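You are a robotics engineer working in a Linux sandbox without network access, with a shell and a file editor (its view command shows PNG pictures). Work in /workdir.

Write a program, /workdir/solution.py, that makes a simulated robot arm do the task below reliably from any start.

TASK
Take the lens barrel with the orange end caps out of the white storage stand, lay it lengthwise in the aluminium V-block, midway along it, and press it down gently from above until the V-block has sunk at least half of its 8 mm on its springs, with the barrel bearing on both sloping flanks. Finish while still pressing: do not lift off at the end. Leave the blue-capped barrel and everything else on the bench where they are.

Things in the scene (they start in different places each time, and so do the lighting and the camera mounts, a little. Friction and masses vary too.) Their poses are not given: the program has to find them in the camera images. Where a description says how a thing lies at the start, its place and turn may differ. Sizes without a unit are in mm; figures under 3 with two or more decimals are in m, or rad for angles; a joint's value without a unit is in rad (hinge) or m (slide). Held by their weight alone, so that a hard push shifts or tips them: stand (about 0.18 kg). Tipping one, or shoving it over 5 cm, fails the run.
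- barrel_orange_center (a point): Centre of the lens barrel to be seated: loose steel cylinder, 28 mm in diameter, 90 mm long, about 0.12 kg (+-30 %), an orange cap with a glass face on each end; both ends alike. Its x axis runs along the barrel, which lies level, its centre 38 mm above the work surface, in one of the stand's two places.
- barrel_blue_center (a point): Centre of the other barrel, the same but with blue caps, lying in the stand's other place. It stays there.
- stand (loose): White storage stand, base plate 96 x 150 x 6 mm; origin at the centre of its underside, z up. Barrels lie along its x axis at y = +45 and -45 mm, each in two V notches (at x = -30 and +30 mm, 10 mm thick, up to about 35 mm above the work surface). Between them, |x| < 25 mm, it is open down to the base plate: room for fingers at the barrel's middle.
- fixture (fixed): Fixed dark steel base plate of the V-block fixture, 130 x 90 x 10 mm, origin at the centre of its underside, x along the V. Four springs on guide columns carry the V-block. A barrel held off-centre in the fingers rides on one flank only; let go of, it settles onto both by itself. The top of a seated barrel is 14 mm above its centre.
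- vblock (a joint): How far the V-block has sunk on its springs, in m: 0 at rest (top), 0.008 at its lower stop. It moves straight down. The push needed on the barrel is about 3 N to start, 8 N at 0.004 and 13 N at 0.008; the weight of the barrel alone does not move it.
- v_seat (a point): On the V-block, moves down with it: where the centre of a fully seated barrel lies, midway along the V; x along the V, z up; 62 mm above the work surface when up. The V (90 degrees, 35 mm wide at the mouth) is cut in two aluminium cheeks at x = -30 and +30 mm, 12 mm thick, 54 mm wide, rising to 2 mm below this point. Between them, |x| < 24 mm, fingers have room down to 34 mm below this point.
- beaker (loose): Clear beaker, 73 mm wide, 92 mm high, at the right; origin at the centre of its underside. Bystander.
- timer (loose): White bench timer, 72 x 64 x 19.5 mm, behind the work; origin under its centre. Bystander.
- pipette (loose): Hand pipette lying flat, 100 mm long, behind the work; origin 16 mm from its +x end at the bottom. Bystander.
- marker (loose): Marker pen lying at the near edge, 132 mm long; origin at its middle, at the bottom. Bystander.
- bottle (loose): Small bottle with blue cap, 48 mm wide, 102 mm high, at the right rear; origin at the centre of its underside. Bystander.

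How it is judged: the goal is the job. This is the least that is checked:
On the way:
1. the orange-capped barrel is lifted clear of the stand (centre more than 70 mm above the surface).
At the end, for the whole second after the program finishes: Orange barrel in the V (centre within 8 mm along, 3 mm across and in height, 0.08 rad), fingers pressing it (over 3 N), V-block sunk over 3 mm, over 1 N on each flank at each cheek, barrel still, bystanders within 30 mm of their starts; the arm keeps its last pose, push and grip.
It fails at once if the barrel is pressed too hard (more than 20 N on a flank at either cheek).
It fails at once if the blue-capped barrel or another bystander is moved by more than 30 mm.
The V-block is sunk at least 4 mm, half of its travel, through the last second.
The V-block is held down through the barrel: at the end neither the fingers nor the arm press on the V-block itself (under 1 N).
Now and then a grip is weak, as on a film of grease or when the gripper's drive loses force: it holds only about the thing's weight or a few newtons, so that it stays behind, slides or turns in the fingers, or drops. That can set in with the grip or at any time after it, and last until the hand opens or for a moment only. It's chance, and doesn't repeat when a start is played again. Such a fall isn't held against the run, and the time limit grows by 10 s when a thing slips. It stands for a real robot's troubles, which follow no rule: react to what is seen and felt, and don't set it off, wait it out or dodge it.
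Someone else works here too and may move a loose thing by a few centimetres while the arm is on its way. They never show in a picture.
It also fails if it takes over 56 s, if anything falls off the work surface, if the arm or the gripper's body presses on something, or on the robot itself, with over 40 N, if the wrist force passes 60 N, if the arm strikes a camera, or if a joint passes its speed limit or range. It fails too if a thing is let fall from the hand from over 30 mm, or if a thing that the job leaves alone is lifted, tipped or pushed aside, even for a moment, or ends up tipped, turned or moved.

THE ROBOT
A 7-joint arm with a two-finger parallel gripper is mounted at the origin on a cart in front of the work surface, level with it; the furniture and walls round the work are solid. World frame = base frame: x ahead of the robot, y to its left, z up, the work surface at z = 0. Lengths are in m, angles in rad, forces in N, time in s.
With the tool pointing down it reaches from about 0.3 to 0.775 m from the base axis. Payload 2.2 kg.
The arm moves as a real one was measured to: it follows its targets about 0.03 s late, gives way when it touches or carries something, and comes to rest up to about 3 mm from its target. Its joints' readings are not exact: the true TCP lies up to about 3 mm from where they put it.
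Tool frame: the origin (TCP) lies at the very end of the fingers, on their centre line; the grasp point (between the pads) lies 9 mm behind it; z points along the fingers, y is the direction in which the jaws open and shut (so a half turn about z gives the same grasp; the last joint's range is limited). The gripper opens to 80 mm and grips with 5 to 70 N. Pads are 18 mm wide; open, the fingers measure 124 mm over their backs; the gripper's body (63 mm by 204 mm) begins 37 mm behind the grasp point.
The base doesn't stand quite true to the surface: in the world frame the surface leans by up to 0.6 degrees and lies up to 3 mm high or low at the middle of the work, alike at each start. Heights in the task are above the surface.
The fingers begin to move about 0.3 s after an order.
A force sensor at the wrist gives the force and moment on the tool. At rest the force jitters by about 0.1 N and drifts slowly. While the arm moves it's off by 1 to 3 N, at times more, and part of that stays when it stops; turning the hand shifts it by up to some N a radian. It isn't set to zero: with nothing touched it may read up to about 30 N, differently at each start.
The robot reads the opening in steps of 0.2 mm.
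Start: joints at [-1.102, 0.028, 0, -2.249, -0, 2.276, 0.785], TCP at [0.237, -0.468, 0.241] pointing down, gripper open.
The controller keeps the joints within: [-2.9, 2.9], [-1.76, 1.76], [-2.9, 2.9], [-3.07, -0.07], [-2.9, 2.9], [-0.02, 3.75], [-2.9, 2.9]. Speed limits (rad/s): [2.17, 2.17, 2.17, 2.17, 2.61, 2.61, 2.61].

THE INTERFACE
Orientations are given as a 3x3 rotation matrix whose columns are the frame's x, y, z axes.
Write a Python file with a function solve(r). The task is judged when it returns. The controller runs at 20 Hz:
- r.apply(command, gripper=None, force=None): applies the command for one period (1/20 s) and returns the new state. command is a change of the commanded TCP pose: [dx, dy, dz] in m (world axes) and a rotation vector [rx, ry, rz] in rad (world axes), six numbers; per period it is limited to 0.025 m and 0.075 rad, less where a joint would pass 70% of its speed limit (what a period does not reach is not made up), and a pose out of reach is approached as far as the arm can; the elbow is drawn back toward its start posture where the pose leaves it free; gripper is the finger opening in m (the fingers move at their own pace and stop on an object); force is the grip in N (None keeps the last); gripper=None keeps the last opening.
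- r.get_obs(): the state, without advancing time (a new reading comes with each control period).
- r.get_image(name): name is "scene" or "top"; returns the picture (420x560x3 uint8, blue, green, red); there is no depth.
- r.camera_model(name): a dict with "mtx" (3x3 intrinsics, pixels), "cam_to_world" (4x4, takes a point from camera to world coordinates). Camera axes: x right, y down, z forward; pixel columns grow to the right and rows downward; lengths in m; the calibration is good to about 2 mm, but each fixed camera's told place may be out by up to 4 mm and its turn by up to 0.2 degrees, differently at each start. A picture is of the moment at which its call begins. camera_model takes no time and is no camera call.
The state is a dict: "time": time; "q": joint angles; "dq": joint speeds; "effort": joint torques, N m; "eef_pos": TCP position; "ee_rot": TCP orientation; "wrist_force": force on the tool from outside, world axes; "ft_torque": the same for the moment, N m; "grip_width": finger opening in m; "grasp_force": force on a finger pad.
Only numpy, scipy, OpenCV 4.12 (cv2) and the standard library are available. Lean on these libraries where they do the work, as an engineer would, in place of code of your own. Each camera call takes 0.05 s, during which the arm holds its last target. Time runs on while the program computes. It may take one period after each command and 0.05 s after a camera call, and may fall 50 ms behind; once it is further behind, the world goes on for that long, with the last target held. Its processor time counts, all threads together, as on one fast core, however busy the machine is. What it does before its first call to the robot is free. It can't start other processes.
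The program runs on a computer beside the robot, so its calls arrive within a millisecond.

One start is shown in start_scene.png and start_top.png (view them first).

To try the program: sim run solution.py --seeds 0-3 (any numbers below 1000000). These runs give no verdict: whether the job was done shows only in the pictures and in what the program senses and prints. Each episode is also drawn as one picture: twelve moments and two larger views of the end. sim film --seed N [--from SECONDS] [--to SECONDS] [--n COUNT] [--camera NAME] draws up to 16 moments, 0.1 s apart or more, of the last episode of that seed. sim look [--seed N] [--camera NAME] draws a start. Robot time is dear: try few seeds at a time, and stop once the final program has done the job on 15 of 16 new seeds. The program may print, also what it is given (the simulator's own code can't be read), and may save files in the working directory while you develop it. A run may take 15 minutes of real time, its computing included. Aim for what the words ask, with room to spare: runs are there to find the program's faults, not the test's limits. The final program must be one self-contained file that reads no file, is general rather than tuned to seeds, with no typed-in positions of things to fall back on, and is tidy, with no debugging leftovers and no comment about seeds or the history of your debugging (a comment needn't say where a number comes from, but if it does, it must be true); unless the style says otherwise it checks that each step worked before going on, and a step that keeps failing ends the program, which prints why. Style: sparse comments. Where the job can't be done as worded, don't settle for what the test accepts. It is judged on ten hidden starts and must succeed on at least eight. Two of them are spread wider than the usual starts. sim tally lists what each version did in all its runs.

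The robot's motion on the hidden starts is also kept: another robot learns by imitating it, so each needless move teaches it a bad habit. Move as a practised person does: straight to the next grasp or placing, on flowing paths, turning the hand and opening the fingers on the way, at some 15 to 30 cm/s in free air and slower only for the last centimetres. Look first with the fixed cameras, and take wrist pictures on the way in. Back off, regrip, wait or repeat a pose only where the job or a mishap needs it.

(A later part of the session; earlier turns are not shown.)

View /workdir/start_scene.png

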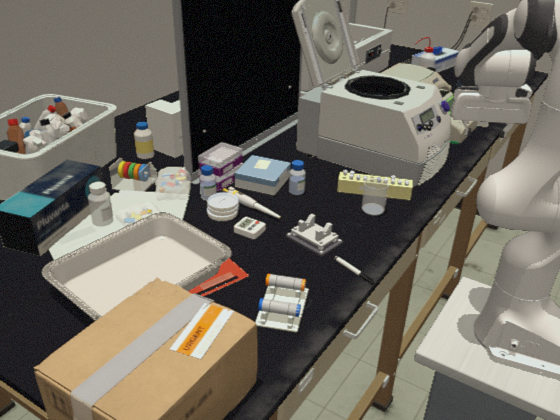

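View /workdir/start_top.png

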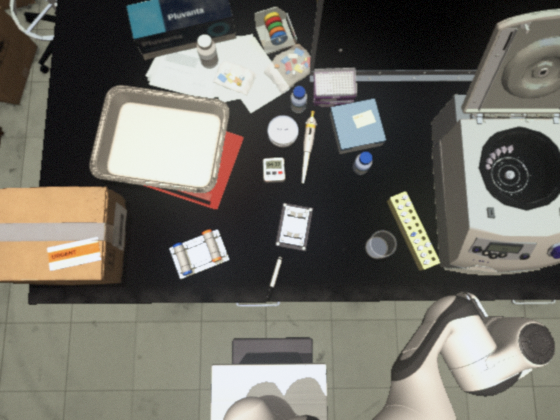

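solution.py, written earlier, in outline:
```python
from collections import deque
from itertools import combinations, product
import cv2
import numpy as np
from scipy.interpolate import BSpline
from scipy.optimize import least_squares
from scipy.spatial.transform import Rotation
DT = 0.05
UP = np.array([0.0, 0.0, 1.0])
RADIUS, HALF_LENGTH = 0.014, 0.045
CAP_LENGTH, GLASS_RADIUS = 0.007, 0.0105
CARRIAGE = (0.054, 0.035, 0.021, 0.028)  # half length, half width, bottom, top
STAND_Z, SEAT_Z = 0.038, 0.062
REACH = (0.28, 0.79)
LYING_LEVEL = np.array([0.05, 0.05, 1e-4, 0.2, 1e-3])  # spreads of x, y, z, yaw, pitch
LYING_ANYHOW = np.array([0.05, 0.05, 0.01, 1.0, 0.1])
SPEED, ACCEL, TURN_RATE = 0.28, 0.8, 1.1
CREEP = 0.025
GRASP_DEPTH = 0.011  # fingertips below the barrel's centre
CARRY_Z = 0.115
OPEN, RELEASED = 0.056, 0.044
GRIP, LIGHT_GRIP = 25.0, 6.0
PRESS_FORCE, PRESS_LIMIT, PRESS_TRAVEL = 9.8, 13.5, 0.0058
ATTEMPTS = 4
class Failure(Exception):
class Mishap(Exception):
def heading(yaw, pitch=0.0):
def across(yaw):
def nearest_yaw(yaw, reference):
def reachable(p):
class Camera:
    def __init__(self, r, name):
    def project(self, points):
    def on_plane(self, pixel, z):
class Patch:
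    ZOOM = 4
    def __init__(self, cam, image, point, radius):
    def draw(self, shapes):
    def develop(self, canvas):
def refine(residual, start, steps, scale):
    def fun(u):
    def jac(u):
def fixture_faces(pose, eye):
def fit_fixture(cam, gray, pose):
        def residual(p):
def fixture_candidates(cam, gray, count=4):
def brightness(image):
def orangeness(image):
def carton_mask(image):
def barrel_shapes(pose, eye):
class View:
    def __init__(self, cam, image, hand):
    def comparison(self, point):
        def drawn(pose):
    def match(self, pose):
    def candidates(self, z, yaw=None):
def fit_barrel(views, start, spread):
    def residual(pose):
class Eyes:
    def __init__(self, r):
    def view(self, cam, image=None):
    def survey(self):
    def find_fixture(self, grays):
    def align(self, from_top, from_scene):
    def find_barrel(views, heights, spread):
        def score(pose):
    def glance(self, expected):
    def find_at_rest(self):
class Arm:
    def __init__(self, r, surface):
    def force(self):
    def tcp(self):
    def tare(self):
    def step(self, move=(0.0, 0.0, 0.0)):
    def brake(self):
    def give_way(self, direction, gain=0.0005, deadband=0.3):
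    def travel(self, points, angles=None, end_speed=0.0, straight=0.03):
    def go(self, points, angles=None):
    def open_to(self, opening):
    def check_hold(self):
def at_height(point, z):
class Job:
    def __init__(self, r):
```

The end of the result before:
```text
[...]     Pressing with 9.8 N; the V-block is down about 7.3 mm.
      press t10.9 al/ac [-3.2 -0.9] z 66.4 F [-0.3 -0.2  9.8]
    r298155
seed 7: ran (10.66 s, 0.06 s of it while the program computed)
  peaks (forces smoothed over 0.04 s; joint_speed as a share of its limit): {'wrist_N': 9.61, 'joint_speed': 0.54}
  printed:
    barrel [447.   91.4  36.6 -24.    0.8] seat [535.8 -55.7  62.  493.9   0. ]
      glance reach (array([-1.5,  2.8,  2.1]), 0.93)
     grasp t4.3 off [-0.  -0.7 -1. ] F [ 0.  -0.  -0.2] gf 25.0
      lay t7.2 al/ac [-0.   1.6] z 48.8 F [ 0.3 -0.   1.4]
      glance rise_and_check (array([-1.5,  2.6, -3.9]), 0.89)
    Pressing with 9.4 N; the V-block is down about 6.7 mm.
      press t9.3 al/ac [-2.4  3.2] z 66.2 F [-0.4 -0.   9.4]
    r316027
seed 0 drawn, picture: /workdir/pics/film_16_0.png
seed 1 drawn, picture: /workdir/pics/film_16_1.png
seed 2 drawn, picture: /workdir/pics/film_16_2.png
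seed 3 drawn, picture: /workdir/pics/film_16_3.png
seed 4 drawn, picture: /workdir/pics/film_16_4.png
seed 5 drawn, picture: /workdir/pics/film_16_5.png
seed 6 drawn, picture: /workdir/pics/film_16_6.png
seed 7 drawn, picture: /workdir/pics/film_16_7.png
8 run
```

```bash
cd /workdir; cat > t4.py <<'E'
import pickle,numpy as np,cv2
from solution import *
np.set_printoptions(precision=1,suppress=True,linewidth=200)
fs='r311891 r314168 r298436 r313963 r315972 r289486 r298155 r316027'.split();T=[]
for f in fs:
    d=pickle.load(open(f'data/{f}.pkl','rb'))
    class R:
        def camera_model(s,n): return d[n+'_m']
    cs=[Camera(R(),n) for n in('top','scene')];g=[brightness(d['pics'][k][3]) for k in(0,1)]
    p=next(fixture_candidates(cs[0],g[0]))
    for k in(0,1):
        o=[]
        for _ in range(3): p,s=fit_fixture(cs[k],g[k],p);o+=[p*1e3,round(s,3)]
        print(f,k,*o)
    x,y=cs[1].project(np.r_[p[:2],.05]).astype(int)-40
    im=cv2.resize(d['pics'][-1][3][y:y+80,x:x+80],None,fx=6,fy=6,interpolation=cv2.INTER_CUBIC)
    im2=cv2.resize(d['pics'][1][3][y:y+80,x:x+80],None,fx=6,fy=6,interpolation=cv2.INTER_CUBIC)
    for P,_ in fixture_faces(p,cs[1].pos): cv2.polylines(im2,[cv2.convexHull(np.int32((cs[1].project(P)-[x,y]+.5)*6))],True,(0,255,0))
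    T.append(np.vstack([im2,im]))
cv2.imwrite('t.png',np.vstack([np.hstack(T[:4]),np.hstack(T[4:])]))
for f,tags in(('r315972',('lay','press','rise_and_check')),('r314168',('grasp',))):
    d=pickle.load(open(f'data/{f}.pkl','rb'))
    for t,c,o in d['log']:
        if t in tags: print(t[:5],round(o['time'],2),c[:3]*1e3,o['eef_pos']*1e3,o['wrist_force'],round(o['grip_width']*1e3,1),round(o['grasp_force'],1))
print(np.array([np.linalg.norm(c[:3])*2e3 for t,c,o in d['log']]).round())
E
python3 t4.py
```

View /workdir/t.png

```text
r311891 0 [ 597.5 -109.7  -88. ] 0.979 [ 597.7 -109.8  -88.3] 0.98 [ 597.7 -109.8  -88.3] 0.98
r311891 1 [ 588.  -107.4  -87.7] 0.821 [ 584.6 -105.1  -98. ] 0.935 [ 583.7 -103.4  -92.7] 0.95
r314168 0 [ 643.6 -112.2  122.7] 0.926 [ 643.6 -112.2  122.7] 0.926 [ 643.6 -112.2  122.7] 0.926
r314168 1 [ 644.2 -107.3  126.9] 0.882 [ 644.1 -107.1  125.4] 0.887 [ 644.1 -107.1  125.4] 0.887
r298436 0 [ 604.9 -183.4  457.5] 0.956 [ 604.9 -183.4  457.6] 0.956 [ 604.9 -183.4  457.6] 0.956
r298436 1 [ 597.8 -170.8  443.8] 0.904 [ 597.  -169.9  452. ] 0.919 [ 596.8 -169.6  452.3] 0.922
r313963 0 [ 452.8  -40.3 -216.2] 0.978 [ 452.8  -40.3 -216.2] 0.978 [ 452.8  -40.3 -216.2] 0.978
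r313963 1 [ 454.7  -36.  -220.6] 0.914 [ 454.7  -35.4 -219.5] 0.926 [ 454.7  -35.4 -219.5] 0.926
r315972 0 [ 628.7 -206.3  234.2] 0.981 [ 628.9 -206.7  234.4] 0.981 [ 628.9 -206.7  234.4] 0.981
r315972 1 [ 634.3 -204.5  245.5] 0.905 [ 634.4 -204.5  244.8] 0.908 [ 634.4 -204.5  244.8] 0.908
r289486 0 [ 656.7 -171.1 -104.1] 0.862 [ 656.8 -171.1 -104.3] 0.862 [ 656.8 -171.1 -104.3] 0.862
r289486 1 [ 662.7 -168.9 -108.2] 0.835 [ 662.9 -168.7 -103.8] 0.826 [ 662.9 -168.7 -103.8] 0.826
r298155 0 [ 517.1 -190.8 -450.5] 0.975 [ 517.1 -190.8 -450.5] 0.975 [ 517.1 -190.8 -450.5] 0.975
r298155 1 [ 519.5 -188.1 -453.6] 0.93 [ 519.5 -187.2 -457.5] 0.937 [ 519.5 -187.2 -457.5] 0.938
r316027 0 [538.  -55.4 495.7] 0.985 [538.1 -55.5 495.4] 0.985 [538.1 -55.5 495.4] 0.985
r316027 1 [531.5 -52.5 490.9] 0.874 [529.5 -49.  490.1] 0.921 [528.8 -47.6 490. ] 0.939
lay 7.51 [-0. -0. -1.] [ 630.7 -205.9   57.1] [-5.1 -1.3 -4.4] 27.4 25.0
lay 7.56 [-0. -0. -1.] [ 631.7 -206.    59.1] [-4.4 -1.2 -2.5] 27.4 25.0
lay 7.61 [-0. -0. -1.] [ 632.  -206.1   60.7] [-4.5 -1.2 -2. ] 27.4 25.0
lay 7.66 [-0. -0. -1.] [ 631.6 -206.1   60.6] [-4.8 -0.8 -2.6] 27.4 25.0
lay 7.71 [-0.   0.  -1.1] [ 631.1 -206.    59.5] [-4.1 -1.5 -2.4] 27.4 25.0
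lay 7.76 [ 0.  -0.1 -1. ] [ 630.5 -205.8   57.8] [-4.4 -1.6 -3.4] 27.4 25.0
lay 7.81 [ 0.  -0.1 -1.3] [ 630.2 -205.8   56. ] [-4.3 -1.4 -3.9] 27.4 25.0
lay 7.86 [ 0.  -0.1 -1.3] [ 630.6 -206.2   55. ] [-4.2 -2.6 -1.1] 27.4 24.9
lay 7.91 [ 0.2 -0.6 -0.5] [ 630.9 -206.9   54.6] [-4.3 -1.4 -2.4] 27.4 25.0
lay 7.96 [ 0.  -0.1 -1. ] [ 630.9 -207.3   54. ] [-4.7 -1.7 -1.6] 27.4 24.9
lay 8.01 [ 0.  -0.2 -0.7] [ 631.  -207.6   53.6] [-5.3 -1.5 -0.1] 27.4 24.9
lay 8.06 [-0.   0.  -0.1] [ 631.1 -207.6   53.4] [-5.3 -2.  -0.3] 27.4 24.9
lay 8.11 [ 0.1 -0.2 -0.1] [ 631.1 -207.7   53.4] [-5.6 -1.8 -0.1] 27.4 24.9
lay 8.16 [ 0.  -0.1 -0.1] [ 631.1 -207.7   53.5] [-5.4 -1.7 -0.2] 27.4 24.9
lay 8.21 [ 0.  -0.1 -0.1] [ 631.1 -207.7   53.5] [-5.4 -1.6 -0.2] 27.4 24.9
lay 8.26 [0. 0. 0.] [ 631.1 -207.7   53.4] [-5.2 -1.4 -0.1] 27.4 24.9
lay 8.31 [0. 0. 0.] [ 631.1 -207.7   53.4] [-5.3 -1.6 -0.1] 27.4 24.9
lay 8.36 [0. 0. 0.] [ 631.1 -207.7   53.4] [-5.5 -1.3 -0. ] 27.4 24.9
lay 8.41 [0. 0. 0.] [ 631.1 -207.7   53.4] [-5.5 -1.5 -0.1] 27.4 24.9
lay 8.46 [0. 0. 0.] [ 631.1 -207.7   53.4] [-5.4 -1.6 -0.1] 27.4 24.9
lay 8.51 [0. 0. 0.] [ 631.1 -207.7   53.4] [-5.3 -1.3 -0.2] 27.4 24.9
lay 8.56 [0. 0. 0.] [ 631.1 -207.5   53.3] [-4.9 -1.2 -2.1] 29.7 0.0
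lay 8.61 [0. 0. 0.] [ 631.  -207.2   52.8] [-4.8 -1.4 -2.4] 33.7 0.0
lay 8.66 [0. 0. 0.] [ 630.9 -206.9   52.2] [-4.6 -1.4 -2.2] 38.2 0.0
rise_ 8.71 [0.  0.  0.9] [ 631.  -207.    52.1] [-4.8 -1.2 -2.6] 41.9 0.0
rise_ 8.76 [0.  0.  2.7] [ 631.5 -207.2   52.7] [-4.8 -1.1 -3.3] 43.3 0.0
rise_ 8.81 [-0.   0.   4.6] [ 632.4 -207.6   54.7] [-4.5 -1.5 -3.5] 43.8 0.0
rise_ 8.86 [0.  0.  6.4] [ 633.2 -208.    58.9] [-5.1 -1.3 -4.1] 43.9 0.0
rise_ 8.91 [0.  0.  7.8] [ 633.8 -208.2   65.9] [-4.2 -0.4 -4. ] 43.9 0.0
rise_ 8.96 [0.  0.  6.4] [ 634.1 -208.2   75. ] [-3.1 -0.8 -2.4] 44.1 0.0
rise_ 9.01 [0.  0.  4.6] [ 634.  -208.    84.3] [-4.5 -1.9 -1.2] 44.1 0.0
rise_ 9.06 [0.  0.  2.7] [ 633.5 -207.8   91.1] [-4.8 -1.3  0.8] 44.1 0.0
rise_ 9.11 [0.  0.  0.9] [ 632.8 -207.5   94. ] [-4.7 -1.6  0.7] 44.1 0.0
rise_ 9.21 [0. 0. 0.] [ 631.2 -207.1   90.7] [-5.1 -1.  -1.6] 37.8 0.0
rise_ 9.26 [0. 0. 0.] [ 631.1 -207.2   88.3] [-4.6 -1.7 -2.7] 33.2 0.0
rise_ 9.31 [0. 0. 0.] [ 631.4 -207.3   87.3] [-4.9 -1.5 -2.9] 28.3 0.0
rise_ 9.36 [0. 0. 0.] [ 631.6 -207.3   87.4] [-4.8 -1.5 -2.1] 23.3 0.0
rise_ 9.41 [0. 0. 0.] [ 632.  -207.4   88. ] [-4.8 -1.  -1.9] 18.4 0.0
rise_ 9.46 [0. 0. 0.] [ 632.2 -207.4   88.5] [-4.9 -1.6 -1.6] 13.3 0.0
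rise_ 9.51 [0. 0. 0.] [ 632.3 -207.5   88.5] [-4.8 -1.5 -1.7] 8.4 0.0
press 9.56 [ 0.   0.  -1.3] [ 632.2 -207.5   88.5] [-4.9 -1.5 -1.8] 3.5 0.0
press 9.61 [ 0.   0.  -1.3] [ 632.  -207.4   88.1] [-4.6 -1.8 -1.8] 1.2 0.0
press 9.66 [ 0.  -0.  -1.3] [ 631.6 -207.3   87.1] [-4.5 -1.6 -1.3] 0.5 0.0
press 9.71 [ 0.  -0.  -1.3] [ 631.2 -207.1   85.6] [-4.8 -1.5 -1.3] 0.5 0.0
press 9.76 [ 0.   0.  -1.3] [ 631.1 -207.1   83.9] [-5.1 -1.6 -2.1] 0.5 0.0
press 9.81 [ 0.   0.  -1.3] [ 631.2 -207.1   82.3] [-4.3 -1.9 -2.2] 0.5 0.0
press 9.86 [ 0.  -0.  -1.3] [ 631.2 -207.2   80.8] [-5.  -1.7 -1.8] 0.5 0.0
press 9.91 [ 0.   0.  -1.3] [ 631.1 -207.1   79.6] [-5.3 -1.5 -2. ] 0.5 0.0
press 9.96 [-0.  -0.  -1.3] [ 631.  -207.1   78.5] [-5.1 -1.8 -2. ] 0.5 0.0
press 10.01 [ 0.  -0.  -1.3] [ 631.  -207.1   77.5] [-4.8 -1.5 -1.8] 0.5 0.0
press 10.06 [ 0.   0.  -1.3] [ 630.9 -207.1   76.4] [-5.2 -1.3 -2.3] 0.5 0.0
press 10.11 [-0.  -0.  -1.3] [ 630.9 -207.    75.1] [-5.  -1.3 -2.4] 0.5 0.0
press 10.16 [ 0.   0.  -1.3] [ 630.9 -207.1   73.9] [-6.2 -1.   0.3] 0.5 1.4
press 10.21 [-0.3  0.1 -1.3] [ 630.9 -207.1   73.2] [-5.5 -0.6  1.2] 0.5 1.7
press 10.26 [-0.1  0.2 -1.3] [ 630.9 -207.1   72.8] [-6.1 -1.   1.7] 0.5 1.9
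press 10.31 [-0.3  0.1 -1.3] [ 630.9 -207.1   72.4] [-5.9 -1.2  2.4] 0.5 2.1
press 10.36 [-0.2 -0.  -1.3] [ 630.9 -207.1   71.7] [-5.8 -1.   2.7] 0.5 2.6
press 10.41 [-0.2  0.1 -1.3] [ 630.9 -207.1   70.8] [-6.6 -0.9  3.7] 0.5 3.1
press 10.46 [-0.4  0.1 -1.3] [ 630.9 -207.1   69.8] [-6.4 -1.   5.1] 0.5 3.6
press 10.51 [-0.4  0.1 -1.1] [ 630.9 -207.1   69. ] [-6.4 -1.   5.6] 0.5 4.1
press 10.56 [-0.3  0.1 -0.8] [ 630.8 -207.1   68.4] [-5.4 -1.1  6.2] 0.5 4.3
press 10.61 [-0.1  0.  -0.6] [ 630.8 -207.1   68.1] [-5.7 -0.8  7. ] 0.5 4.5
press 10.66 [-0.1  0.1 -0.3] [ 630.8 -207.    67.9] [-5.4 -1.1  7.1] 0.5 4.6
press 10.71 [-0.1  0.  -0.3] [ 630.8 -207.    67.9] [-5.3 -1.1  7.2] 0.5 4.6
press 10.76 [-0.   0.  -0.2] [ 630.8 -207.    67.8] [-5.3 -1.2  7.3] 0.5 4.7
press 10.81 [-0.   0.  -0.2] [ 630.8 -207.    67.7] [-5.4 -1.4  7.2] 0.5 4.7
press 10.86 [-0.1 -0.  -0.2] [ 630.8 -207.    67.5] [-5.3 -1.1  7.5] 0.5 4.8
press 10.91 [-0.   0.  -0.1] [ 630.8 -207.    67.4] [-5.4 -1.1  7.7] 0.5 4.9
press 10.96 [-0.1  0.  -0. ] [ 630.8 -207.    67.4] [-5.3 -1.   7.8] 0.5 4.9
press 11.01 [-0.  0.  0.] [ 630.8 -207.    67.3] [-5.5 -1.   7.8] 0.5 4.9
press 11.06 [-0.1  0.1  0. ] [ 630.8 -207.    67.3] [-5.3 -1.   7.8] 0.5 4.9
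grasp 3.75 [0. 0. 0.] [437.4 223.2  25.6] [ 2.6 -2.9 -3. ] 56.0 0.0
grasp 3.8 [0. 0. 0.] [437.4 223.5  25.6] [ 2.1 -2.9 -2.9] 56.0 0.0
grasp 3.85 [0. 0. 0.] [437.5 223.4  25.7] [ 2.1 -2.8 -3. ] 56.0 0.0
grasp 3.9 [0. 0. 0.] [437.9 223.   25.8] [ 1.7 -3.1 -2.8] 56.0 0.0
grasp 3.95 [0. 0. 0.] [438.2 222.7  25.8] [ 2.  -3.5 -3. ] 56.0 0.0
grasp 4.0 [-0. -0. -0.] [438.3 222.6  25.7] [ 2.1 -3.2 -2.8] 56.0 0.0
grasp 4.05 [0. 0. 0.] [438.3 222.7  25.6] [ 1.9 -3.1 -2.7] 53.9 0.0
grasp 4.1 [0. 0. 0.] [438.2 222.9  25.6] [ 1.8 -3.1 -3.1] 49.9 0.0
grasp 4.15 [0. 0. 0.] [438.2 223.1  25.6] [ 2.1 -3.2 -2.7] 45.1 0.0
grasp 4.2 [0. 0. 0.] [438.3 223.2  25.7] [ 2.  -3.2 -2.8] 40.7 0.0
grasp 4.25 [0. 0. 0.] [438.4 223.   25.7] [ 1.8 -4.7 -2.7] 37.9 0.7
grasp 4.3 [-0.1 -1.  -0. ] [438.3 222.3  25.6] [ 2.1 -3.3 -2.8] 36.1 0.0
grasp 4.35 [0. 0. 0.] [438.3 221.5  25.6] [ 1.9 -3.5 -2.6] 34.6 0.0
grasp 4.4 [-0.  -0.1 -0. ] [438.3 221.   25.7] [ 1.5 -4.6 -2.2] 33.0 0.7
grasp 4.45 [-0.1 -0.9 -0. ] [438.3 220.5  25.6] [ 1.5 -4.5 -2.2] 31.7 0.6
grasp 4.5 [-0.1 -0.8 -0. ] [438.3 219.9  25.6] [ 1.9 -3.8 -2.3] 30.3 0.3
grasp 4.55 [-0.  -0.3 -0. ] [438.2 219.3  25.7] [ 2.2 -4.  -2.6] 28.8 0.3
grasp 4.6 [-0.  -0.4 -0. ] [438.2 219.   25.7] [ 2.2 -3.3 -3.2] 27.5 18.4
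grasp 4.65 [0. 0. 0.] [438.2 219.   25.7] [ 2.  -4.1 -2.3] 27.4 25.0
grasp 4.7 [-0.  -0.5 -0. ] [438.2 219.   25.7] [ 2.  -3.5 -2.9] 27.4 25.0
[ 8.  8.  8.  9. 18. 21. 25. 27. 28. 28. 28. 28. 28. 28. 28. 28. 28. 28. 28. 28. 28. 28. 28. 28. 28. 28. 28. 28. 28. 28. 28. 28. 28. 28. 28. 28. 28. 28. 28. 28. 28. 28. 28. 28. 28. 28. 28. 28. 28.
 28. 28. 28. 28. 27. 24. 20. 16. 12. 12. 16. 20. 23. 27. 26. 22. 18. 14. 10.  6.  2.  0.  0.  0.  0.  0.  0.  0.  0.  0.  0.  0.  2.  0.  0.  2.  2.  1.  1.  0.  1.  3.  7. 11. 15. 19. 23. 26. 25.
 21. 18. 17. 19. 22. 26. 28. 28. 28. 28. 28. 28. 28. 28. 28. 28. 28. 28. 28. 28. 28. 28. 28. 28. 28. 28. 28. 25. 21. 18. 16. 18. 22. 20. 16. 12.  8.  5.  2.  2.  2.  2.  2.  2.  3.  2.  2.  2.  1.
  2.  0.  0.  0.  0.  0.  0.  0.  0.  0.  0.  0.  2.  5.  9. 13. 16. 13.  9.  5.  2.  0.  0.  0.  0.  0.  0.  0.  3.  3.  3.  3.  3.  3.  3.  3.  3.  3.  3.  3.  3.  3.  3.  3.  3.  3.  2.  2.  1.
  1.  1.  0.  0.  0.  0.]
```

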